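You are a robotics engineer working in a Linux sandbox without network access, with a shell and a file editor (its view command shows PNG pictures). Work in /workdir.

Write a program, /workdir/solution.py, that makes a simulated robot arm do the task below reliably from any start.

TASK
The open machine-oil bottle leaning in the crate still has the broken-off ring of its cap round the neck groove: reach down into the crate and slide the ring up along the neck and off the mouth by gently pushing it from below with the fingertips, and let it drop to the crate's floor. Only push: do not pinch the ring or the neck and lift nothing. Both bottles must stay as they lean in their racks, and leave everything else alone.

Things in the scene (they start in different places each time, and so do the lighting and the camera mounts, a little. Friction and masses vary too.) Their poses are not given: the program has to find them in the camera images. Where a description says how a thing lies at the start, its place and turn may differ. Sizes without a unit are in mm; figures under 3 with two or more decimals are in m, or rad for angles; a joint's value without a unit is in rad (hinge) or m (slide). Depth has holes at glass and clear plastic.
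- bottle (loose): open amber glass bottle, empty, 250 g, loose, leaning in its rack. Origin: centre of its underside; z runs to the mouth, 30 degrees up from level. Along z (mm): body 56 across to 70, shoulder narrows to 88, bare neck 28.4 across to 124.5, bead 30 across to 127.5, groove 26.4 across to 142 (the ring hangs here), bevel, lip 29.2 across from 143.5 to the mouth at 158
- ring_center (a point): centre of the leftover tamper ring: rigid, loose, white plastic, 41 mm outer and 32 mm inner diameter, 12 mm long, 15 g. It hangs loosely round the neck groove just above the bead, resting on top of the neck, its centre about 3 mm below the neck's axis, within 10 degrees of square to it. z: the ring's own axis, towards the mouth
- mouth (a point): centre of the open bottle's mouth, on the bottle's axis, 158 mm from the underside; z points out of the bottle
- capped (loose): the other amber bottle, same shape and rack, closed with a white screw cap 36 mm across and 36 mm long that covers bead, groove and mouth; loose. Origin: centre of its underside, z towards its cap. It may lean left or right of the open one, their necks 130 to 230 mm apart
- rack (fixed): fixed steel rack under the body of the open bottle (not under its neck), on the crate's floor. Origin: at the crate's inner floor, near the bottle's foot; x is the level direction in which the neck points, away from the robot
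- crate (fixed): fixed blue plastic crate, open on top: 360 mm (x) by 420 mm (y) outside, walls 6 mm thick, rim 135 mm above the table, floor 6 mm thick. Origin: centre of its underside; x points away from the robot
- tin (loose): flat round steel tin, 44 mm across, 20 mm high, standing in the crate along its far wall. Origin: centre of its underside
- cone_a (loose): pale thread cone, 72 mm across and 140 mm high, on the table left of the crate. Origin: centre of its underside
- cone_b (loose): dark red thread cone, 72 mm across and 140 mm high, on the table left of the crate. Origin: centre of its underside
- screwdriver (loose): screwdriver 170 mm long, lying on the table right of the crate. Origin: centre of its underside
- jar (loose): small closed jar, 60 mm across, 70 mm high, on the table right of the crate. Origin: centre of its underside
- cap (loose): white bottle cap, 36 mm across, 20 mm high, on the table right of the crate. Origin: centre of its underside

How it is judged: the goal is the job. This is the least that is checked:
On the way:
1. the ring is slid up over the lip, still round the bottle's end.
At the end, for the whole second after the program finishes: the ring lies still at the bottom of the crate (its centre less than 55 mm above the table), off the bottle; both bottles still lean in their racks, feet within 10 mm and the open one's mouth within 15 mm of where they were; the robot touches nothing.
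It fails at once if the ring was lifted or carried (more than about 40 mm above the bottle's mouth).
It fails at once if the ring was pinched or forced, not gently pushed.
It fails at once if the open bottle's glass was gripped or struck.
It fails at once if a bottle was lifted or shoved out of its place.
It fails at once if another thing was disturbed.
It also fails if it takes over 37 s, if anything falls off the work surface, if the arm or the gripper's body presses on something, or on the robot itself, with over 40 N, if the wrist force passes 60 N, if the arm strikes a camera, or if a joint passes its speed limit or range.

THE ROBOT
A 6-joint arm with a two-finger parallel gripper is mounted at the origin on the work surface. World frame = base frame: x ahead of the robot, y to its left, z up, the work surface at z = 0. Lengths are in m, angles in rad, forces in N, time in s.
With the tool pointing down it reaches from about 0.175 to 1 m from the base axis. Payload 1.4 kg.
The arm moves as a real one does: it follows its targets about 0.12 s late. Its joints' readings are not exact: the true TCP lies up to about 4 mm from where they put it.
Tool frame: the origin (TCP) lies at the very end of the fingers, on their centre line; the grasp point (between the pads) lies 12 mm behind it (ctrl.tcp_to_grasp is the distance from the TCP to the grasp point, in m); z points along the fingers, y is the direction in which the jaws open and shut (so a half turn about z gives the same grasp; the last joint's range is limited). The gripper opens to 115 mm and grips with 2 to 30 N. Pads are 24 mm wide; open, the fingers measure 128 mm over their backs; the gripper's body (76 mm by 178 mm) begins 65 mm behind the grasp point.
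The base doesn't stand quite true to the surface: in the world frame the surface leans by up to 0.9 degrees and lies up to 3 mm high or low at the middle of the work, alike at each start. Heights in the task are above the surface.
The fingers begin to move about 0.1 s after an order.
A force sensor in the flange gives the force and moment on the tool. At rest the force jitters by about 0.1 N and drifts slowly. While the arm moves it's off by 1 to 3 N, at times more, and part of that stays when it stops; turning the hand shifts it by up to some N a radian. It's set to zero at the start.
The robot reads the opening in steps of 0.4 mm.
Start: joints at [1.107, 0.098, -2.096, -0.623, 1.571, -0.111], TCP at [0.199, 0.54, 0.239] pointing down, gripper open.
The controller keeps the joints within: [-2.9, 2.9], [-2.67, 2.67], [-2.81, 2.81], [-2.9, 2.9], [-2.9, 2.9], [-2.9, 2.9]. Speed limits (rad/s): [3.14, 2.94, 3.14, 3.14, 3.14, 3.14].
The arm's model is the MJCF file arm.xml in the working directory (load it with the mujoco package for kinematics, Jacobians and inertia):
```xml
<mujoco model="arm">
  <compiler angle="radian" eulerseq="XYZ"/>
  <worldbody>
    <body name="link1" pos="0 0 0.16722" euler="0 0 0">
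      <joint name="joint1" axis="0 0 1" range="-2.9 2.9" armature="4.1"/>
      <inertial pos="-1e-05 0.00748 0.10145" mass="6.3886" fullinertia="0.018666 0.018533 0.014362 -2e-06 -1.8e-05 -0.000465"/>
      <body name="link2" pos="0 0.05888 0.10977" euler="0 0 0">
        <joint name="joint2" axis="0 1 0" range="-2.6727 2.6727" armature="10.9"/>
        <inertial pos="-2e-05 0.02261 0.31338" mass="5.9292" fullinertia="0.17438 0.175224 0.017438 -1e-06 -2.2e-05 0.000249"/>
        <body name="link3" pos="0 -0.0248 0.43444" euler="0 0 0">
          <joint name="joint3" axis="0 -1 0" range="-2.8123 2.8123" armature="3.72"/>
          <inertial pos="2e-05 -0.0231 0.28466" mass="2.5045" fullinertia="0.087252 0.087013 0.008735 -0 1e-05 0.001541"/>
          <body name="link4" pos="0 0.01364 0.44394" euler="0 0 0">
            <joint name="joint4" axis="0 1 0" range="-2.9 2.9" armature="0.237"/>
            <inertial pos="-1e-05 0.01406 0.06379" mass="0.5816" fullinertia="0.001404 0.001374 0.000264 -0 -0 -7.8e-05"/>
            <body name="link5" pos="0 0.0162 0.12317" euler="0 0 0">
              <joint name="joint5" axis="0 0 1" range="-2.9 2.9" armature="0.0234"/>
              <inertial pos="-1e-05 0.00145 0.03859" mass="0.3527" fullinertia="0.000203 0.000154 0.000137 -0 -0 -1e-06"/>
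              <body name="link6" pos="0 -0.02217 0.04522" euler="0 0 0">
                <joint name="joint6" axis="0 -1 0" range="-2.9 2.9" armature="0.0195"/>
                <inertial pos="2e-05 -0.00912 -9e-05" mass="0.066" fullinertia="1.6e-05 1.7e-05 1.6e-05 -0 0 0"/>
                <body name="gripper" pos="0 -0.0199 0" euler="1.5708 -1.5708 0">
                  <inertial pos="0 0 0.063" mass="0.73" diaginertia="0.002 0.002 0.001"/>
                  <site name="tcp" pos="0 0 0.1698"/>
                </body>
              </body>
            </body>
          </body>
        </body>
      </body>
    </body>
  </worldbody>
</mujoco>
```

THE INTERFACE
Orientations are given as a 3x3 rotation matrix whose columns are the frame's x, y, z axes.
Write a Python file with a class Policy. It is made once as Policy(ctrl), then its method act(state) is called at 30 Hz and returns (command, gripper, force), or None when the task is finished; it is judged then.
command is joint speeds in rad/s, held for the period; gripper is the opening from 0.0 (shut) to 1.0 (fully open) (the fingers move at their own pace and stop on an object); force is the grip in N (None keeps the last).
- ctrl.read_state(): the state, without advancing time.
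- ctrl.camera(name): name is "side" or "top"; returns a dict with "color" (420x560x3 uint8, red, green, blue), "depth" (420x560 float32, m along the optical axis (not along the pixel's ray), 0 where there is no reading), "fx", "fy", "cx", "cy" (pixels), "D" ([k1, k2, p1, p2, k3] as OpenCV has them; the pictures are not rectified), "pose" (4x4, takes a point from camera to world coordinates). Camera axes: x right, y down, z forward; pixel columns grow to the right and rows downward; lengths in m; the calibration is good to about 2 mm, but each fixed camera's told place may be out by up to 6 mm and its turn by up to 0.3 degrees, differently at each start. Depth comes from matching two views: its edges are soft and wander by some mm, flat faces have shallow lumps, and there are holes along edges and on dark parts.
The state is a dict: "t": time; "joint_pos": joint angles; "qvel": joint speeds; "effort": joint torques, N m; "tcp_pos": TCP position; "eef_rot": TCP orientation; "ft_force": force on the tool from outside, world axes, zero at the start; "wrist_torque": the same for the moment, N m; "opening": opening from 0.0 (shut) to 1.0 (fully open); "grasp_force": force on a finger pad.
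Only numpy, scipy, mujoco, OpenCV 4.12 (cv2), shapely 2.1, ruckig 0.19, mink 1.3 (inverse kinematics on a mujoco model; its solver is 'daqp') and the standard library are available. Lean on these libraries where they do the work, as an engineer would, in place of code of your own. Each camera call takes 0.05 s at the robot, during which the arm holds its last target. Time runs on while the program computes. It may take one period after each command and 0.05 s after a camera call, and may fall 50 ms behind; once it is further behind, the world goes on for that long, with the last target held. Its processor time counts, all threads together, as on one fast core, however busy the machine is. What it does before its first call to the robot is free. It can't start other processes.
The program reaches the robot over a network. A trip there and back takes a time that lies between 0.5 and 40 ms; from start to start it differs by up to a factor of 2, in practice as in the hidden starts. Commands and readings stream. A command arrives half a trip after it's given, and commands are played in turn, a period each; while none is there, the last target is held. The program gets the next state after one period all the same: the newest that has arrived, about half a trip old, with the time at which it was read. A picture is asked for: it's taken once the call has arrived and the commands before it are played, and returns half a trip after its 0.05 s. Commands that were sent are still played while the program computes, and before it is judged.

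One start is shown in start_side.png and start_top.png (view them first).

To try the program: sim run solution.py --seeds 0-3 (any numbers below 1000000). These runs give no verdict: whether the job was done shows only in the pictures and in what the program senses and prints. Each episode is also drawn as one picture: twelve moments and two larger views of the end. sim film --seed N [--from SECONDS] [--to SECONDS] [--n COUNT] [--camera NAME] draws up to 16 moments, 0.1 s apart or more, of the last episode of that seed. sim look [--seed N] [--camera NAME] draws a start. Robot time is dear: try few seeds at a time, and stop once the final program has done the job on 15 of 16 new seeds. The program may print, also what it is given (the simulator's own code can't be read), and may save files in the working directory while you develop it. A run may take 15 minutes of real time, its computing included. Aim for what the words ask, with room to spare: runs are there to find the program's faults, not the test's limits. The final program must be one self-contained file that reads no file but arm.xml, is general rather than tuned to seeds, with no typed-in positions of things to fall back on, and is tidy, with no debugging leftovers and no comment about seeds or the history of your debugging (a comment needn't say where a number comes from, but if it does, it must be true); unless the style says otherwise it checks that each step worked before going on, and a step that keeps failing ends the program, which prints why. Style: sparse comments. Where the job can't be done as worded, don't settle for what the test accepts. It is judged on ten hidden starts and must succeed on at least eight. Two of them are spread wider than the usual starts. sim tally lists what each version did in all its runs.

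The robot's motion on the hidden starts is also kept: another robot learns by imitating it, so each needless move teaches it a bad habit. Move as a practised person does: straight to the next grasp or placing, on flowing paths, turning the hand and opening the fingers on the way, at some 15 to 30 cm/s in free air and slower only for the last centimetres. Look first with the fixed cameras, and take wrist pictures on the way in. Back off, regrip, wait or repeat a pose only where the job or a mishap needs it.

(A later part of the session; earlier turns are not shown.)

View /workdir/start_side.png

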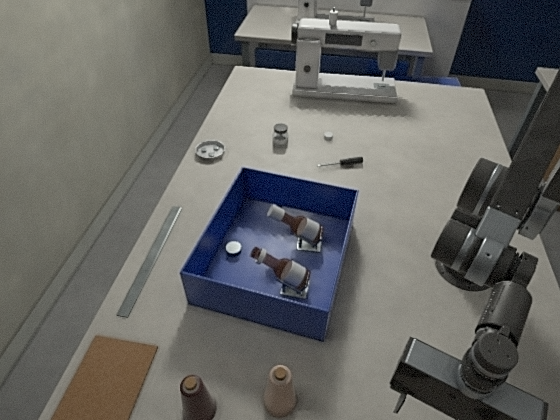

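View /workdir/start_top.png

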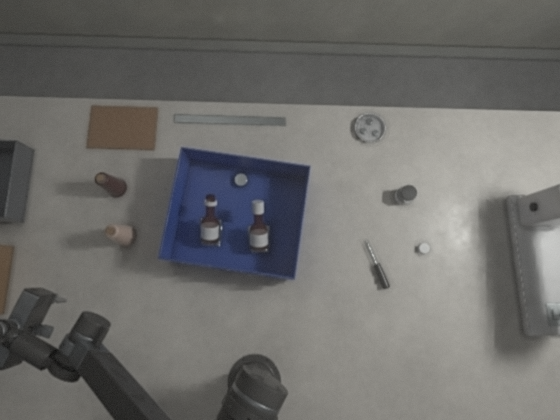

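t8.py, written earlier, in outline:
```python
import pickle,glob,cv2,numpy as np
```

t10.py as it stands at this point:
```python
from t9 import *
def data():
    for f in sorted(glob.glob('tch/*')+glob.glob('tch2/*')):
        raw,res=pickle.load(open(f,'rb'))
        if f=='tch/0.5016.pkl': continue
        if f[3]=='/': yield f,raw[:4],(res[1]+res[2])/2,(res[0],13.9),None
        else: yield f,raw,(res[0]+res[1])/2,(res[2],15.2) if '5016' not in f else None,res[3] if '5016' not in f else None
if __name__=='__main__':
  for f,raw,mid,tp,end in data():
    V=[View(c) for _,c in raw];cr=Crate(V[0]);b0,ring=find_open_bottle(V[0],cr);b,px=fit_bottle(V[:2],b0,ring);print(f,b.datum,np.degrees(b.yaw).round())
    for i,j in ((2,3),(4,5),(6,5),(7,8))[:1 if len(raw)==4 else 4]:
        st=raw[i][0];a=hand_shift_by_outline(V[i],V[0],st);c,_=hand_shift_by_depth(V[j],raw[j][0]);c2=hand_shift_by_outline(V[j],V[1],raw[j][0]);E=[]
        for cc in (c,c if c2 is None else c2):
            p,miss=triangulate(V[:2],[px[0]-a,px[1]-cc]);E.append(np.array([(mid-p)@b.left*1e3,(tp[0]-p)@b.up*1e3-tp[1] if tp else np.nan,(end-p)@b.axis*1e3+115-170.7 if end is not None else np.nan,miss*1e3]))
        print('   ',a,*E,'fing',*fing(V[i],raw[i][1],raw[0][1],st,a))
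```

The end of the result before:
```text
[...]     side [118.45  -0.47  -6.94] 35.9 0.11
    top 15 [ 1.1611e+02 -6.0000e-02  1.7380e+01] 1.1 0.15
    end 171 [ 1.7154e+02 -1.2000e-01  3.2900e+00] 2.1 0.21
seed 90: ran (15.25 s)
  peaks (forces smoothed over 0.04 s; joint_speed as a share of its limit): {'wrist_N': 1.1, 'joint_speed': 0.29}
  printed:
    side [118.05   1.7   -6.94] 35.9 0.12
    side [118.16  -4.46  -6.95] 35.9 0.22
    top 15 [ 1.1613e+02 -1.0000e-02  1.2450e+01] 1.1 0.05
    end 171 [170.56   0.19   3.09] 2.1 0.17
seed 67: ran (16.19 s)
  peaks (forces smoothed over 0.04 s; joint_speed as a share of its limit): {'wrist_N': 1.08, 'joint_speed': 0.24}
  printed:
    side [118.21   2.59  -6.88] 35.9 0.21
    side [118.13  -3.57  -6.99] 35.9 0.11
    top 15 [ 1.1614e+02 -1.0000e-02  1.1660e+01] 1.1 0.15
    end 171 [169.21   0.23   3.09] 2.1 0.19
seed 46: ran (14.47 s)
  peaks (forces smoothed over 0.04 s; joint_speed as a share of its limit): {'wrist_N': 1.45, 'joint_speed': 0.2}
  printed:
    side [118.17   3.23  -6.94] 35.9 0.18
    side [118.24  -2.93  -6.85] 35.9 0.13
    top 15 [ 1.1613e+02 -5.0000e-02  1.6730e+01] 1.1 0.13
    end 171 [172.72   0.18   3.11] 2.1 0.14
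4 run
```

```bash
cd /workdir; cat > t15.py <<'E'
from t8 import *
def data():
    for f in sorted(glob.glob('tch/*')+glob.glob('tch2/*')+glob.glob('tch3/*')):
        raw,res=pickle.load(open(f,'rb'))
        if f=='tch/0.5016.pkl': continue
        if f[3]=='/': yield f,raw[:4]+[raw[2],raw[3]],(res[1]+res[2])/2,(res[0],13.9),None
        elif f[3]=='2': yield f,raw[:6],(res[0]+res[1])/2,(res[2],15.2) if f[7:11] not in('5016','5089') else None,res[3] if '5016' not in f else None
        else: yield f,raw,(res[0]+res[1])/2,(res[2],15.),res[3]
class C:
    def __init__(s,raw): s.r=list(raw)
    def camera(s,n): s.st,c=s.r.pop(0);return c
    def read_state(s): return s.st
if __name__=='__main__':
  T=[]
  for f,raw,mid,tp,end in data():
    P=Policy(C(raw));P.survey();b,ring=P.register();p=b.datum;V=[View(c) for _,c in raw]
    E=np.array([(mid-p)@b.left*1e3,(tp[0]-p)@b.up*1e3-tp[1] if tp else np.nan,(end-p)@b.axis*1e3+115-170.7 if end is not None else np.nan])
    a=hand_shift(V[2],raw[2][0],V[0]);a2=hand_shift(V[4],raw[4][0],V[0]);c=hand_shift(V[3],raw[3][0]);c2=hand_shift(V[5],raw[5][0])
    st=raw[3][0];print(f,p[:2],np.degrees(b.yaw).round(),E,a,a2,c,c2,'miss %.1f'%(triangulate(V[:2],np.subtract(P.pixels,(a,c)))[1]*1e3),face_offsets(V[3],st['tcp_pos'],st['eef_rot'],(1,2,0)))
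    if f[3]=='3':
        for j in(0,1): fit_edges(V[j],b.edges(V[j],96),6,b.datum);T.append(draw(raw[j][1],V[j].project(b.at(85)),30,8))
        st=raw[2][0];box=np.array(list(itertools.product(*HAND_BODY.T)));ex=V[2].project(st['tcp_pos']+MM*box@st['eef_rot'].T)+a;DBG[:]=[[]]*5;ctr=ex.mean(0)+[0,-8];T.append(draw(raw[2][1],ctr,48,5,ex))
        z=V[2].depth;zz=cv2.applyColorMap(np.clip((z-1.08)/.36*255,0,255).astype('u1'),cv2.COLORMAP_JET);zz[z==0]=0;T.append(draw({'color':zz[...,::-1]},ctr,48,5,ex))
  cv2.imwrite('o.png',np.vstack([np.hstack(T[i:i+4]) for i in range(0,len(T),4)]))
E
python t15.py
```

View /workdir/o.png

```text
tch/0.4989.pkl [0.5 0.2] 7.0 [ 0.01 -1.36   nan] [ 1.33 -0.33] [ 1.33 -0.33] [ 1.9  -1.74] [ 1.9  -1.74] miss 1.2 [-2.25  3.51 -4.11]
tch/0.5216.pkl [0.52 0.13] 19.0 [-0.25 -0.1    nan] [-0.58 -2.34] [-0.58 -2.34] [-1.02  3.54] [-1.02  3.54] miss 1.2 [-2.62 -3.7   7.95]
tch/0.5721.pkl [0.57 0.23] -18.0 [0.88 0.59  nan] [0.18 0.09] [0.18 0.09] [-0.16  0.45] [-0.16  0.45] miss 0.6 [-0.55 -0.29  1.18]
tch2/0.5016.pkl [ 0.5  -0.22] -11.0 [-0.41   nan   nan] [-0.46 -1.06] [-0.21 -0.91] [0.34 1.8 ] [0.35 2.08] miss 0.9 [-4.48 -0.92  2.99]
tch2/0.5089.pkl [ 0.51 -0.2 ] -24.0 [-0.68   nan  0.58] [-0.15 -2.06] [-0.32 -2.14] [-2.58  2.67] [-2.48  2.53] miss 2.2 [-0.78 -9.45  5.58]
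tch2/0.5331.pkl [ 0.53 -0.11] 13.0 [ 0.71 -0.48 -0.33] [-3.1   2.13] [-3.21  1.94] [0.45 0.7 ] [0.24 0.44] miss 1.3 [-2.93  0.59  1.44]
tch2/0.5564.pkl [0.55 0.02] -22.0 [ 0.69 -0.59  0.52] [0.2 1.3] [0.36 1.5 ] [-0.02  1.52] [-0.07  1.81] miss 0.8 [-3.43  1.49  5.52]
tch2/0.5804.pkl [0.58 0.07] -9.0 [-0.1  -1.85 -1.32] [0.89 0.97] [0.76 0.87] [0.94 1.38] [0.59 0.82] miss 2.4 [-3.   -3.5  -1.72]
tch2/0.5880.pkl [ 0.59 -0.22] -5.0 [0.22 1.2  0.58] [ 1.41 -0.09] [ 1.35 -0.04] [ 0.72 -0.99] [ 0.38 -0.61] miss 1.1 [ 1.25 -2.88 -5.95]
tch2/0.6130.pkl [0.61 0.03] -2.0 [ 0.09 -1.02 -0.4 ] [0.69 1.07] [0.62 1.01] [-1.01  0.86] [-0.51  0.77] miss 2.6 [ 0.72 -1.41  2.95]
tch2/0.6182.pkl [0.62 0.04] 24.0 [-0.9  -0.45  0.55] [0.15 0.16] [0.15 0.18] [1.61 1.86] [1.72 1.87] miss 0.6 [-6.72 -1.42  2.31]
tch3/0.5107.pkl [ 0.51 -0.18] 14.0 [2.62 2.38 0.84] [ 0.45 -0.39] [ 0.27 -0.25] [-0.59 -0.09] [-0.47 -0.2 ] miss 0.8 [ 3.75 -3.67 -0.81]
tch3/0.5295.pkl [0.53 0.08] 4.0 [-1.38 -2.55 -0.14] [ 1.3 -0.2] [ 1.5  -0.17] [0.62 0.37] [0.67 0.53] miss 0.3 [ 1.13 -5.6  -4.01]
tch3/0.5560.pkl [ 0.56 -0.06] -10.0 [-0.49 -3.34 -1.49] [-0.94 -0.45] [-0.97 -0.43] [1.89 0.14] [ 1.91 -0.16] miss 1.0 [-4.28  2.73 -1.46]
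tch3/0.6525.pkl [ 0.65 -0.12] 11.0 [0.15 1.73 2.02] [ 0.68 -0.09] [ 0.79 -0.03] [-1.    0.08] [-1.23  0.29] miss 0.4 [ 4.25 -4.44 -0.66]
```

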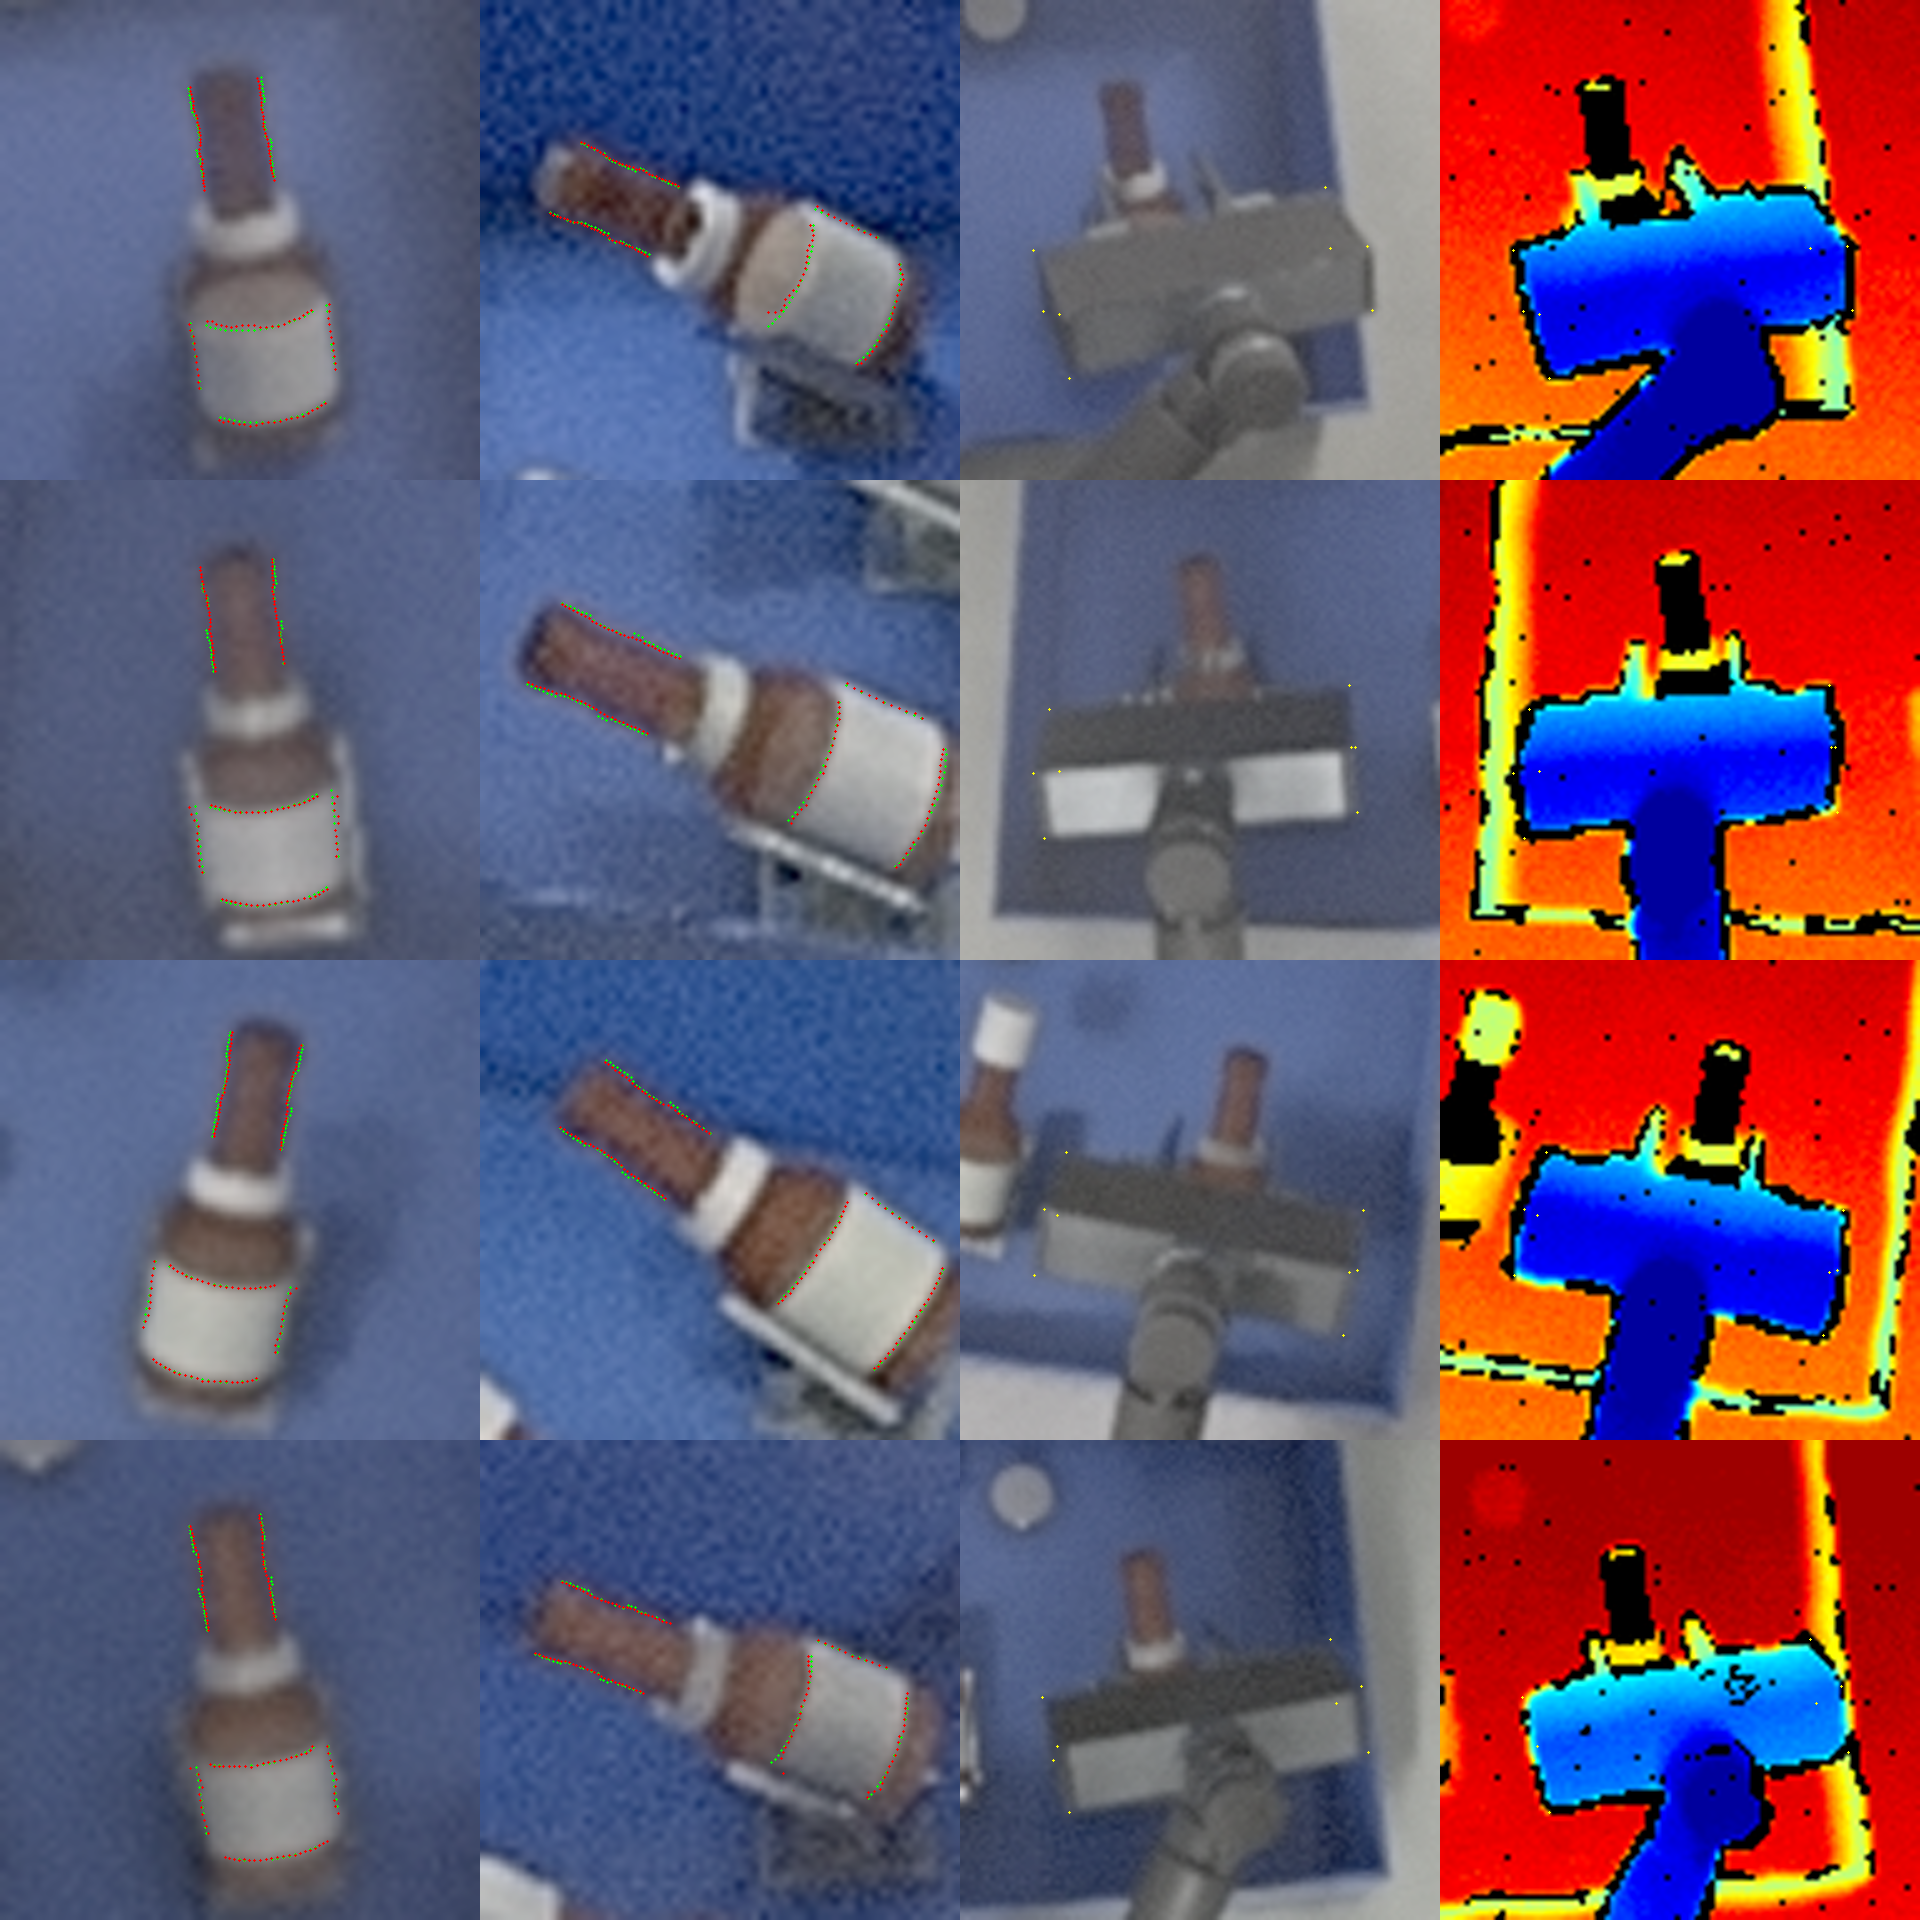

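```bash
cd /workdir && cat solution.py && cat log.py && ls
```

```bash
cd /workdir && cat t15.py dev5.py; sim tally
```

```text
"""Push the leftover tamper ring off the neck of the open bottle.

The fingers straddle the neck behind the ring without touching the glass. That takes more
precision than the cameras' told poses give, so the gripper's body is located in the same
cameras just above the neck, and the bottle is placed relative to it.
"""
import itertools
from collections import deque

import cv2
import mink
import mujoco
import numpy as np
from scipy.interpolate import BPoly
from scipy.ndimage import map_coordinates, uniform_filter1d
from scipy.spatial.transform import Rotation

DT = 1 / 30
MM = 1e-3
QUARTER_TURN = np.array([[0, 1], [-1, 0]])

# Bottle, in mm along its axis.
PITCH = np.radians(30)
LABEL = (16, 58)
DATUM = 115
MOUTH = 158
NECK_PROFILE = (124.4, 124.5, 127.5, 127.6, 142, 143.5), (14.2, 15, 15, 13.2, 13.2, 14.6)
SHOULDER_POINT = (80, 23.1)

# Gripper, in mm in the tool frame.
STROKE = 115
HALF_PAD = 12
HAND_BODY = np.array([[-21.3, -87.8, -167.3], [21.3, 88.6, -95.5]])
GRIP_FORCE = 3

# Paths as (s, u, tilt in degrees, finger gap, seconds); see Bottle.hand.
GAP = 34
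HOVER = (118, 30, 35, 56)
STRADDLE = [(118, 8, 35, 36, 0.45), (118.5, -9, 35, GAP, 0.45)]
# The tips rise while the ring climbs the bevel, so that their friction does not hold it down.
PUSH = [(126, -9, 35, GAP, 0.35), (144, -3, 35, GAP, 1.1), (MOUTH + 6, -2, 35, GAP, 0.85)]
WITHDRAW = [(MOUTH + 6, 25, 35, GAP + 6, 0.3), (135, 105, 35, GAP + 6, 0.5)]
# For a ring that has slipped down to the shoulder: nudge its top edge with shut fingers until they
# have room, open them round the neck behind it, and take it over the bead.
OVER_SHOULDER = [(83, 31, -8, 1, 1.1), (80, 28.5, -10, 1, 0.4)]
ONTO_SHOULDER = [(80, 17, -10, 1, 3.1)]
INTO_NOTCH = [(89.5, 15.7, -10, 1, 1.7)]
NUDGE = [(95, 0, -5, 1, 0.5), (102, 0, 7, 1, 0.55), (109, 0, 18, 1, 0.55)]
ROUND_NECK = [(110.5, 14.9, 20, 10, 0.25), (112, 11.2, 22, 22, 0.25), (113.5, 7, 25, 28, 0.25),
              (115, 1, 29, 32, 0.3), (116.5, -3, 33, 33, 0.3), (118, -7, 35, GAP, 0.3)]

# Limits on the pad force and on a sudden change of the wrist force, in N.
TOUCH_FORCE = 0.06
SEATED_FORCE = 0.5
JAM_FORCE = 1.1
BUMP_FORCE = 5.0

ELBOW_ROOM = 0.52  # m from the base axis; a tilted hand passing much nearer folds the elbow to its limit
LAST_START = 19
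LAST_LOOK = 35


class Failed(Exception):
    pass


class Blocked(Exception):
    pass


def unit(v):
    return v / np.linalg.norm(v, axis=-1, keepdims=True)


def sample(image, px):
    return map_coordinates(image, [px[..., 1], px[..., 0]], order=1, mode="nearest")


def blobs(mask, least):
    """Masks of the connected parts, largest first."""
    _, labels, stats, _ = cv2.connectedComponentsWithStats(mask.astype(np.uint8))
    area = stats[:, cv2.CC_STAT_AREA]
    return [labels == i for i in 1 + np.argsort(-area[1:])[:8] if area[i] >= least]


class View:
    """One picture from a fixed camera."""

    def __init__(self, shot):
        self.K = np.array([[shot["fx"], 0, shot["cx"]], [0, shot["fy"], shot["cy"]], [0, 0, 1]])
        self.D = np.asarray(shot["D"], float)
        self.R, self.eye = shot["pose"][:3, :3], shot["pose"][:3, 3]
        self.depth = shot["depth"]
        red, self.green, blue = cv2.split(shot["color"].astype(np.float32))
        self.warm = red - blue
        self.blue = blue > 1.2 * red + 2

    def project(self, points):
        local = (np.reshape(points, (-1, 3)) - self.eye) @ self.R
        px = cv2.projectPoints(local, np.zeros(3), np.zeros(3), self.K, self.D)[0]
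        return px.reshape(np.shape(points)[:-1] + (2,))

    def rays(self, px):
        xy = cv2.undistortPoints(np.reshape(px, (-1, 1, 2)).astype(float), self.K, self.D)[:, 0]
        return np.c_[xy, np.ones(len(xy))] @ self.R.T

    def cloud(self, mask):
        v, u = np.nonzero(mask & (self.depth > 0))
        if not len(u):
            return np.zeros((0, 3))
        return self.eye + self.rays(np.c_[u, v]) * self.depth[v, u, None]

    def distance(self, points):
        return (points - self.eye) @ self.R[:, 2]

    def filled_depth(self):
        weight = cv2.GaussianBlur((self.depth > 0).astype(np.float32), (0, 0), 1.2)
        return np.where(self.depth > 0, self.depth, cv2.GaussianBlur(self.depth, (0, 0), 1.2) / (weight + 1e-6))

    def covering(self, points):
        mask = np.zeros(self.depth.shape, np.uint8)
        cv2.fillConvexPoly(mask, cv2.convexHull(self.project(points).astype(np.int32)), 1)
        return mask > 0


def triangulate(views, pixels):
    """The point nearest to the pixels' rays, and how far the rays miss each other."""
    across = [np.eye(3) - np.outer(r, r) for r in (unit(v.rays(p)[0]) for v, p in zip(views, pixels))]
    point = np.linalg.solve(sum(across), sum(m @ v.eye for m, v in zip(across, views)))
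    return point, sum(np.linalg.norm(m @ (point - v.eye)) for m, v in zip(across, views))


def fit_edges(view, edges, reach, pivot):
    """Lay model edges on a picture: shift (px), turn about the pivot, and the share of points that fit.

    An edge is (points, outward direction, tangent, channel that is higher on the inside).
    """
    px, normals, channels = [], [], []
    for points, out, tangent, channel in edges:
        p = view.project(points)
        n = unit(view.project(points + MM * tangent) - p) @ QUARTER_TURN
        px.append(p)
        normals.append(n * np.sign(((view.project(points + MM * out) - p) * n).sum(1, keepdims=True)))
        channels.append(channel)

    def fall(offsets):
        return np.hstack([sample(c, p + o - 0.7 * n) - sample(c, p + o + 0.7 * n)
                          for c, p, n, o in zip(channels, px, normals, offsets)])

    grid = np.mgrid[-reach:reach + 1, -reach:reach + 1].reshape(2, -1).T[:, None]
    x = np.r_[grid[np.tanh(fall([grid] * len(px)) / 15).sum(1).argmax(), 0], 0.0]
    P, N = np.vstack(px), np.vstack(normals)
    lever = (P - view.project(pivot)) @ QUARTER_TURN
    A = np.c_[N, (lever * N).sum(1)]
    cuts = np.cumsum([len(p) for p in px])[:-1]
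    steps = np.arange(-2, 2.01, 0.25)[:, None]
    for _ in range(4):
        profile = fall(np.split(x[:2] + x[2] * lever + steps[..., None] * N, cuts, axis=1))
        peak = profile.max(0)
        mass = np.maximum(profile - 0.5 * peak, 0) + 1e-9
        found = A @ x + (mass * steps).sum(0) / mass.sum(0)
        strength = np.clip(peak / 8, 0, 1) ** 2
        for _ in range(4):
            weight = strength / (1 + ((found - A @ x) / 0.5) ** 2)
            x = np.linalg.solve(A.T @ (A * weight[:, None]) + 1e-3 * np.eye(3), A.T @ (weight * found))
    return x[:2], x[2], np.mean((abs(found - A @ x) < 0.8) & (strength > 0.3))


class Crate:
    def __init__(self, top):
        for blob in blobs(top.blue, 2000):
            points = top.cloud(blob)
            rim = points[(points[:, 2] > 0.09) & (points[:, 2] < 0.16), :2].astype(np.float32)
            if len(rim) > 100 and np.allclose(sorted(cv2.minAreaRect(rim)[1]), (0.36, 0.42), atol=0.04):
                break
        else:
            raise Failed("the crate is not in view")
        centre, size, angle = cv2.minAreaRect(rim)
        corners = cv2.boxPoints((centre, (size[0] - 0.02, size[1] - 0.02), angle)).astype(float)
        self.floor = np.percentile(points[:, 2], 30)
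        self.corners = np.c_[corners, np.full(4, self.floor)]

    def between(self, view, low, high):
        """Mask of what is in the crate between two heights above its floor."""
        mask = view.covering(np.r_[self.corners, self.corners + [0, 0, high]]) & ~view.blue & (view.depth > 0)
        points = view.cloud(mask) - self.corners[0]
        sides = self.corners[[1, 3]] - self.corners[0]
        across = points @ sides.T / (sides ** 2).sum(1)
        mask[mask] = (abs(across - 0.5) < 0.49).all(1) & (points[:, 2] > low) & (points[:, 2] < high)
        return mask


class Bottle:
    """Coordinates in mm: s along the axis from the foot, u square to it and upward."""

    def __init__(self, datum, yaw):
        self.datum, self.yaw = datum, yaw
        self.axis, self.left, self.up = Rotation.from_euler("ZY", [yaw, -PITCH]).as_matrix().T

    def at(self, s, u=0):
        return self.datum + MM * ((np.asarray(s)[..., None] - DATUM) * self.axis + u * self.up)

    def hand(self, s, u, tilt, gap):
        """Hand pose with the fingertips' leading corners at (s, u), leaning back from upright by the tilt."""
        tilt = np.radians(tilt)
        lead = self.axis * np.cos(tilt - PITCH) + self.up * np.sin(tilt - PITCH)
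        return np.r_[self.at(s, u) - HALF_PAD * MM * lead, self.yaw, tilt, gap]

    def moved(self, by):
        return Bottle(self.datum + by, self.yaw)

    def height_of(self, pose):
        """u of the leading corners in a hand pose."""
        return (pose[:3] - self.hand(DATUM, 0, np.degrees(pose[4]), 0)[:3]) @ self.up / MM

    def edges(self, view, ring):
        side = unit(np.cross(self.axis, view.eye - self.datum))
        neck = np.arange(93, MOUTH - 2, 1.5)
        neck = neck[abs(neck - ring) > 12]
        radius = np.interp(neck, *NECK_PROFILE)[:, None]
        edges = [(self.at(neck) + MM * radius * out, out, self.axis, view.warm) for out in (side, -side)]
        label = np.arange(LABEL[0] + 5, LABEL[1] - 4, 3.0)
        edges += [(self.at(label) + 28 * MM * out, out, self.axis, view.green)
                  for out in (side, -side) if out @ self.up > -0.3]
        turn = np.radians(np.arange(-50, 51, 5.0))[:, None]
        spokes = np.cos(turn) * np.cross(side, self.axis) + np.sin(turn) * side
        for s, out in zip(LABEL, (-self.axis, self.axis)):
            edges.append((self.at(s) + 28 * MM * spokes, out, np.cross(self.axis, spokes), view.green))
        return edges

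    def ring_place(self, top):
        """s of the ring, the one thing on the neck that gives depth; None if it is not there."""
        s = np.arange(88.0, MOUTH - 5)
        points = np.array([self.at(s, np.sqrt(20.5 ** 2 - y ** 2) - 2) + y * MM * self.left for y in range(-12, 13, 3)])
        px = np.round(top.project(points)).astype(int)
        solid = abs(top.depth[px[..., 1], px[..., 0]] - top.distance(points)) < 0.025
        share = uniform_filter1d(solid.mean(0), 9, mode="nearest")
        return s[share > 0.8 * share.max()].mean() if share.max() > 0.5 else None


def find_open_bottle(top, crate):
    """Rough pose, and the ring's place along it. Glass gives no depth, so labels, cap and ring stand alone."""
    parts = [top.cloud(blob) for blob in blobs(crate.between(top, 0.06, 0.16), 15)]
    if len(parts) < 4 or len(parts[3]) > 0.7 * len(parts[2]):
        raise Failed("two labels, a cap and a ring are not all in view")
    ring = parts[3].mean(0) - [0, 0, 12 * MM]
    label = min((p.mean(0) - [0, 0, 17 * MM] for p in parts[:2]), key=lambda p: np.linalg.norm(p - ring))
    along = ring - label
    bottle = Bottle(label, np.arctan2(along[1], along[0]))
    bottle.datum = label + (DATUM - np.mean(LABEL)) * MM * bottle.axis
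    return bottle, np.mean(LABEL) + along @ bottle.axis / MM


def fit_bottle(views, bottle, ring):
    """Refined pose, and the pixel at which each view shows its datum."""
    for reach in (9, 1):
        fits = [fit_edges(v, bottle.edges(v, ring), reach, bottle.datum) for v in views]
        pixels = [v.project(bottle.datum) + fit[0] for v, fit in zip(views, fits)]
        a, b = (np.diff(views[0].project(Bottle(bottle.datum, bottle.yaw + d).at(LABEL)), axis=0)[0]
                for d in (0, 0.01))
        turn_per_yaw = np.arctan2(a @ QUARTER_TURN @ b, a @ b) / 0.01
        bottle = Bottle(triangulate(views, pixels)[0], bottle.yaw + fits[0][1] / turn_per_yaw)
    if min(fit[2] for fit in fits) < 0.5:
        raise Failed("the open bottle's outline does not match the pictures")
    return bottle, pixels


def face_offsets(view, tcp, R, axes):
    """How far (mm, tool frame) the faces of the gripper's body lie from where the joints put them."""
    eye, box = (view.eye - tcp) @ R / MM, HAND_BODY
    corners = np.array(list(itertools.product(*(box + [[-20], [20]]).T)))
    local = (view.cloud(view.covering(tcp + MM * corners @ R.T)) - tcp) @ R / MM
    offset = np.zeros(3)
    for slack, i in itertools.product((18, 10, 5, 3), axes):
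        face = box[int(eye[i] > box[:, i].mean()), i]
        moved = local - offset
        on = (moved > box[0] + 7) & (moved < box[1] - 7)
        on[:, i] = abs(moved[:, i] - face) < slack
        on = on.all(1) & ((abs(moved[:, 1]) > 35) | (i != 2))
        if on.sum() > 25:
            offset[i] = np.median(local[on, i]) - face
        elif slack == 3 and np.argmin(abs(unit(eye - box.mean(0)))) != i:
            raise Failed("the gripper is not seen where it should be")
    return offset


def end_offset(view, empty, tcp, R):
    """The same across the jaws, from where the body's two ends stand out against the empty scene."""
    eye, box = (view.eye - tcp) @ R / MM, HAND_BODY
    depth, backdrop = view.filled_depth(), empty.filled_depth()
    steps = np.arange(-9, 9.01, 0.75)
    offset = 0.0
    for _ in range(3):
        spill = [], []
        for i, a, end in itertools.product((0, 2), (0, 1), (0, 1)):
            if ((eye[i] > box[a, i]) == a) == ((eye[1] > box[end, 1]) == end):
                continue
            run = np.arange(box[0, 2 - i] + 6, box[1, 2 - i] - 5, 2.0)
            local = np.zeros((len(steps), len(run), 3))
            local[..., i], local[..., 2 - i] = box[a, i], run
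            local[..., 1] = box[end, 1] + offset + steps[:, None]
            points = tcp + MM * local @ R.T
            px = view.project(points)
            behind = sample(backdrop, px)
            covered = np.clip((behind - sample(depth, px)) / (behind - view.distance(points)), 0, 1)
            spill[end].append(np.ptp(steps) * covered.mean())
        offset += (np.mean(spill[1]) - np.mean(spill[0])) / 2
    return offset


def hand_shift(view, state, empty=None):
    """How far (px) the gripper's body shows from where the joints put it. The fingers mirror too much to use."""
    tcp, R = state["tcp_pos"], state["eef_rot"]
    offset = face_offsets(view, tcp, R, (1, 2, 0) if empty is None else (2, 0))
    if empty is not None:
        offset[1] = end_offset(view, empty, tcp + MM * R @ offset, R)
    centre = tcp + MM * R @ HAND_BODY.mean(0)
    return view.project(centre + MM * R @ offset) - view.project(centre)


def smooth(poses, span):
    """Round off a path's corners, start and stop over the given time."""
    n = 2 * int(span / DT / 4) + 1
    poses = np.pad(poses, ((n, n), (0, 0)), mode="edge")
    for _ in range(2):
        poses = uniform_filter1d(poses, n, axis=0, mode="nearest")
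    return poses[1:]


def timed(poses, times):
    ticks = np.arange(0, times[-1] + DT, DT)
    return np.column_stack([np.interp(ticks, times, column) for column in np.transpose(poses)])


def through(start, bottle, keys):
    poses = [start] + [bottle.hand(*key[:4]) for key in keys]
    return smooth(timed(poses, np.cumsum([0] + [key[4] for key in keys])), 0.3)


def sweep(start, end):
    """Arc over the crate's rim and down into it, turning the hand on the way."""
    cruise = max(start[2], end[2] + 0.13)
    midway = (start[:2] + end[:2]) / 2
    midway *= max(1.0, ELBOW_ROOM / np.linalg.norm(midway))
    control = np.array([start[:3], np.r_[midway, cruise], np.r_[end[:2], cruise + 0.02], end[:3]])
    points = BPoly(control[:, None], [0, 1])(np.linspace(0, 1, 200))
    steps = np.linalg.norm(np.diff(points, axis=0), axis=1)
    done = np.r_[0, np.cumsum(steps)]
    speed = np.clip(0.04 + 3 * (done[-1] - done[1:]), 0, 0.28)
    blend = np.clip(done / (done[-1] - 0.06), 0, 1)[:, None]
    rest = start[3:] + blend ** 2 * (3 - 2 * blend) * (end[3:] - start[3:])
    return smooth(timed(np.c_[points, rest], np.r_[0, np.cumsum(steps / speed)]), 0.5)


class Arm:
    """Turns hand poses (x, y, z, yaw, tilt, finger gap in mm) into commands."""

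    def __init__(self):
        model = mujoco.MjModel.from_xml_path("arm.xml")
        self.config = mink.Configuration(model)
        self.task = mink.FrameTask("tcp", "site", position_cost=1.0, orientation_cost=0.3)
        self.limits = [mink.ConfigurationLimit(model, min_distance_from_limits=0.02)]
        self.pose = None

    def start_from(self, state):
        self.config.update(state["joint_pos"])
        x = state["eef_rot"][:, 0]
        self.pose = np.r_[state["tcp_pos"], np.arctan2(x[1], x[0]), np.arcsin(x[2]), state["opening"] * STROKE]

    def command(self, pose):
        before = self.config.q.copy()
        R = Rotation.from_euler("ZYX", [pose[3], -pose[4], np.pi]).as_matrix()
        self.task.set_target(mink.SE3.from_rotation_and_translation(mink.SO3.from_matrix(R), pose[:3]))
        for _ in range(2):
            speeds = mink.solve_ik(self.config, [self.task], DT, "daqp", damping=1e-8, limits=self.limits)
            self.config.integrate_inplace(speeds, DT)
        speeds = (self.config.q - before) / DT
        speeds /= max(1.0, abs(speeds).max() / 2.0)
        self.config.update(before + speeds * DT)
        self.pose = pose
        return speeds, pose[5] / STROKE, GRIP_FORCE


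class Policy:
    def __init__(self, ctrl):
        self.ctrl = ctrl
        self.arm = Arm()
        self.state = None
        self.steps = self.job()

    def act(self, state):
        self.state = state
        try:
            return next(self.steps, None)
        except Failed as reason:
            print("stopped:", reason)
            return None

    def job(self):
        self.arm.start_from(self.state)
        self.survey()
        path = sweep(self.arm.pose, self.seen.hand(*HOVER))
        for _ in range(3):
            yield from self.follow(path)
            yield from self.hold(0.15)
            bottle, ring = self.register()
            try:
                if ring is not None and ring > 128:
                    yield from self.push(bottle, STRADDLE)
                else:
                    print("the ring lies below the groove")
                    yield from self.push_from_shoulder(bottle)
            except Blocked:
                print("the fingers met resistance")
                yield from self.back_off(bottle)
            top, side = self.look()
            if self.neck_is_bare(top):
                yield from self.await_rest(top, side)
                return
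            if self.state["t"] > LAST_START:
                break
            path = through(self.arm.pose, bottle, [HOVER + (0.7,)])
        raise Failed("the ring is still on the neck")

    def look(self):
        return [View(self.ctrl.camera(name)) for name in ("top", "side")]

    def survey(self):
        self.empty = self.look()
        top = self.empty[0]
        self.crate = Crate(top)
        rough, ring = find_open_bottle(top, self.crate)
        fitted, self.pixels = fit_bottle(self.empty, rough, ring)
        ray = top.rays(self.pixels[0])[0]
        self.seen = Bottle(top.eye + ray * (rough.datum[2] - top.eye[2]) / ray[2], fitted.yaw)

    def register(self):
        """The bottle where the joints must take the hand to meet it, and the ring's place on it."""
        shots = [(View(self.ctrl.camera(name)), self.ctrl.read_state()) for name in ("top", "side", "top")]
        shifts = np.mean([hand_shift(*shot, self.empty[0]) for shot in shots[::2]], 0), hand_shift(*shots[1])
        datum, miss = triangulate(self.empty, np.subtract(self.pixels, shifts))
        if miss > 6 * MM or np.linalg.norm(datum - self.seen.datum) > 30 * MM:
            raise Failed("the cameras disagree about the gripper")
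        return Bottle(datum, self.seen.yaw), self.seen.ring_place(shots[-1][0])

    def follow(self, path):
        for pose in path:
            yield self.arm.command(pose)

    def hold(self, seconds):
        yield from self.follow([self.arm.pose] * round(seconds / DT))

    def feel_along(self, bottle, keys, force):
        """Move until the pads feel a force, and ease off; gives the fingertips' u there, or None."""
        for pose in through(self.arm.pose, bottle, keys):
            yield self.arm.command(pose)
            if self.state["grasp_force"] > force:
                met = np.r_[self.state["tcp_pos"], pose[3:]]
                yield self.arm.command(met + np.r_[0.5 * MM * bottle.up, 0, 0, 0])
                return bottle.height_of(met)
        return None

    def push(self, bottle, lead_in):
        """Along the lead-in, off the mouth and out of the crate, in one guarded move."""
        guarded = sum(key[4] for key in lead_in + PUSH) / DT
        pad, wrist = deque(maxlen=3), deque(maxlen=12)
        for tick, pose in enumerate(through(self.arm.pose, bottle, lead_in + PUSH + WITHDRAW)):
            yield self.arm.command(pose)
            pad.append(self.state["grasp_force"])
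            wrist.append(self.state["ft_force"])
            if tick < guarded and (min(pad) > JAM_FORCE or np.linalg.norm(wrist[-1] - wrist[0]) > BUMP_FORCE):
                raise Blocked

    def push_from_shoulder(self, bottle):
        yield from self.follow(through(self.arm.pose, bottle, OVER_SHOULDER))
        touch = yield from self.feel_along(bottle, ONTO_SHOULDER, TOUCH_FORCE)
        if touch is None:
            raise Failed("the bottle's shoulder is not where it was seen")
        bottle = bottle.moved((touch - SHOULDER_POINT[1]) * MM * bottle.up)
        yield from self.hold(0.2)
        yield from self.feel_along(bottle, INTO_NOTCH, SEATED_FORCE)
        level = bottle.height_of(self.arm.pose)
        nudge = [(s, level + u, *rest) for s, u, *rest in NUDGE]
        yield from self.push(bottle, nudge + ROUND_NECK)

    def back_off(self, bottle):
        here = self.arm.pose
        s = DATUM + HALF_PAD + (here[:3] - bottle.datum) @ bottle.axis / MM - 6
        u, tilt = bottle.height_of(here), np.degrees(here[4])
        keys = [(s, u + 3, tilt, here[5] + 14, 0.25), (s, u + 35, tilt, HOVER[3], 0.5), WITHDRAW[-1][:4] + (1.0,)]
        yield from self.follow(through(here, bottle, keys))

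    def neck_is_bare(self, top):
        if self.seen.ring_place(top) is not None:
            return False
        s = np.arange(115, MOUTH - 4, 2.0)
        neck = np.vstack([self.seen.at(s) + y * MM * self.seen.left for y in (-5, 0, 5)])
        if sample(top.blue.astype(np.float32), top.project(neck)).mean() > 0.4:
            raise Failed("the bottle's neck is no longer where it was")
        return True

    def await_rest(self, *views):
        """Watch whatever is new on the crate's floor until it has stopped moving."""
        while self.state["t"] < LAST_LOOK:
            yield from self.hold(0.25)
            earlier, views = views, self.look()
            new = moving = 0
            for empty, a, b in zip(self.empty, earlier, views):
                mask = empty.blue & (self.crate.between(a, -0.02, 0.05) | self.crate.between(b, -0.02, 0.05))
                mask &= np.maximum(a.green, b.green) > 1.3 * empty.green
                new += mask.sum()
                moving += (mask & (abs(cv2.GaussianBlur(a.green - b.green, (0, 0), 1)) > 14)).sum()
            if moving < 4:
                print("the ring lies on the crate's floor" if new > 15 else "the ring is off, but out of sight")
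                return
        raise Failed("the ring has not come to rest")

import pickle
class Policy(Policy):
    def __init__(s,c):
        super().__init__(c);s.L=[];s.b=None;s.raw=[];cam=c.camera
        class W:
            def camera(w,n): x=cam(n);s.raw.append(x);return x
            def read_state(w): return c.read_state()
        s.ctrl=W()
    def register(s):
        b,r=super().register();s.b=b;print('reg t %.2f'%s.state['t'],r,np.round(b.datum,4),np.round((b.datum-s.seen.datum)*1e3,1));return b,r
    def feel_along(s,b,k,f):
        r=yield from super().feel_along(b,k,f);print('touch',r,'t %.2f'%s.state['t']);return r
    def act(s,st):
        r=super().act(st)
        if s.b is not None:
            B=np.c_[s.b.axis,s.b.left,s.b.up];s.L.append(np.r_[st['t'],(st['tcp_pos']-s.b.datum)@B*1e3+[127,0,0],st['opening']*115,st['ft_force']@B,0,st['grasp_force']])
        if r is None and s.b is not None:
            L=np.array(s.L);m=(L[:,1]>122)&(L[:,3]<3);print('grasp %.2f at s %.0f'%(L[:,9].max(),L[L[:,9].argmax(),1]))
            pickle.dump((L,s.raw[:5]+s.raw[-2:],s.b.datum,s.b.yaw),open('runs/%.4f.pkl'%s.b.datum[0],'wb'))
        return r
a1.png
a2.png
a3.png
a4.png
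arm.xml
cap.py
d1.py
d2.py
d3.py
d4.py
d5.py
data
dev1.py
dev2.py
dev4.py
dev5.py
fing.py
fing2.pkl
head.py
hov
inj.py
lk.sh
log.py
looks
mot.py
o.png
o2.png
o_side.png
o_top.png
per.py
pics
runs
show.py
sol_v0.py
solution.py
start_side.png
start_top.png
t1.py
t10.py
t11.py
t12.py
t13.py
t14.py
t15.py
t2.py
t3.py
t4.py
t5.py
t6.py
t7.py
t8.py
t9.py
tch
tch2
tch3
toy.py
toy2.py
toy3.py
toy4.py
v.py
v2.py
v3.py
v4.py
v5.py
zf.py
```

```text
from t8 import *
def data():
    for f in sorted(glob.glob('tch/*')+glob.glob('tch2/*')+glob.glob('tch3/*')):
        raw,res=pickle.load(open(f,'rb'))
        if f=='tch/0.5016.pkl': continue
        if f[3]=='/': yield f,raw[:4]+[raw[2],raw[3]],(res[1]+res[2])/2,(res[0],13.9),None
        elif f[3]=='2': yield f,raw[:6],(res[0]+res[1])/2,(res[2],15.2) if f[7:11] not in('5016','5089') else None,res[3] if '5016' not in f else None
        else: yield f,raw,(res[0]+res[1])/2,(res[2],15.),res[3]
class C:
    def __init__(s,raw): s.r=list(raw)
    def camera(s,n): s.st,c=s.r.pop(0);return c
    def read_state(s): return s.st
if __name__=='__main__':
  T=[]
  for f,raw,mid,tp,end in data():
    P=Policy(C(raw));P.survey();b,ring=P.register();p=b.datum;V=[View(c) for _,c in raw]
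    E=np.array([(mid-p)@b.left*1e3,(tp[0]-p)@b.up*1e3-tp[1] if tp else np.nan,(end-p)@b.axis*1e3+115-170.7 if end is not None else np.nan])
    a=hand_shift(V[2],raw[2][0],V[0]);a2=hand_shift(V[4],raw[4][0],V[0]);c=hand_shift(V[3],raw[3][0]);c2=hand_shift(V[5],raw[5][0])
    st=raw[3][0];print(f,p[:2],np.degrees(b.yaw).round(),E,a,a2,c,c2,'miss %.1f'%(triangulate(V[:2],np.subtract(P.pixels,(a,c)))[1]*1e3),face_offsets(V[3],st['tcp_pos'],st['eef_rot'],(1,2,0)))
    if f[3]=='3':
        for j in(0,1): fit_edges(V[j],b.edges(V[j],96),6,b.datum);T.append(draw(raw[j][1],V[j].project(b.at(85)),30,8))
        st=raw[2][0];box=np.array(list(itertools.product(*HAND_BODY.T)));ex=V[2].project(st['tcp_pos']+MM*box@st['eef_rot'].T)+a;DBG[:]=[[]]*5;ctr=ex.mean(0)+[0,-8];T.append(draw(raw[2][1],ctr,48,5,ex))
        z=V[2].depth;zz=cv2.applyColorMap(np.clip((z-1.08)/.36*255,0,255).astype('u1'),cv2.COLORMAP_JET);zz[z==0]=0;T.append(draw({'color':zz[...,::-1]},ctr,48,5,ex))
  cv2.imwrite('o.png',np.vstack([np.hstack(T[i:i+4]) for i in range(0,len(T),4)]))

import pickle
class Policy(Policy):
    def tch(s,b,d,name):
        p0=s.arm.pose.copy()
        for i in range(120):
            yield s.arm.command(s.arm.pose+np.r_[d*.004*DT,0,0,0])
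            if s.state['grasp_force']>.05: break
        p=s.state['tcp_pos'];print(name,np.round((p-b.datum)@np.c_[b.axis,b.left,b.up]*1e3+[115,0,0],2),round(s.state['opening']*115,1),round(s.state['grasp_force'],2));s.res.append(p)
        yield from s.follow(np.linspace(s.arm.pose,p0,6))
    def job(s):
        s.res=[];raw=[];c=s.ctrl
        class W:
            def camera(w,n): x=c.camera(n);raw.append((c.read_state(),x));return x
            def read_state(w): return c.read_state()
        s.ctrl=W()
        s.arm.start_from(s.state);s.survey();yield from s.follow(sweep(s.arm.pose,s.seen.hand(*HOVER)));yield from s.hold(.15)
        b,r=s.register();s.ctrl.camera('side')
        yield from s.follow(through(s.arm.pose,b,[(130,20,35,40,.4),(130,-6,35,36,.6)]))
        for sg in(1,-1): yield from s.tch(b,sg*b.left,'side')
        yield from s.follow(through(s.arm.pose,b,[(130,22,35,36,.4),(128,21,30,1,.6)]))
        yield from s.tch(b,-b.up,'top 15')
        yield from s.follow(through(s.arm.pose,b,[(189,24,35,2,.8),(187,4,35,2,.4)]))
        yield from s.tch(b,-b.axis,'end 171')
        pickle.dump((raw,s.res),open('tch3/%.4f.pkl'%b.datum[0],'wb'))
versions 1-1: 2 runs
version 2, cap.py: 8 runs, on seeds 2-9; peak wrist force 0 N, highest fall 0 mm
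version 3, fing.py: 1 runs, on seeds 0; peak wrist force 0 N, highest fall 0 mm
version 4, d1.py: 4 runs, on seeds 0,4-5,8; peak wrist force 1 N, highest fall 0 mm
version 5, d2.py: 4 runs, on seeds 0,5,8-9; peak wrist force 9 N, highest fall 86 mm
version 6, d2.py: 8 runs, on seeds 0-4,6-7,35; peak wrist force 3 N, highest fall 83 mm
version 7, d3.py: 6 runs, on seeds 0,2-4,8,35; peak wrist force 13 N, highest fall 80 mm
version 8, d4.py: 3 runs, on seeds 3-4,37; peak wrist force 3 N, highest fall 0 mm
version 9, d3.py: 4 runs, on seeds 3-4,8,37; peak wrist force 2 N, highest fall 84 mm
version 10, d5.py: 4 runs, on seeds 5-7,9; peak wrist force 2 N, highest fall 86 mm
version 11, d3.py: 6 runs, on seeds 4,42,46,50,90-91; peak wrist force 7 N, highest fall 71 mm
version 12, d3.py: 6 runs, on seeds 4,42,67,70,81,90; peak wrist force 4 N, highest fall 87 mm
version 13, d4.py: 4 runs, on seeds 42,46,67,90; peak wrist force 1 N, highest fall 0 mm
The program as it stands hasn't run.
```

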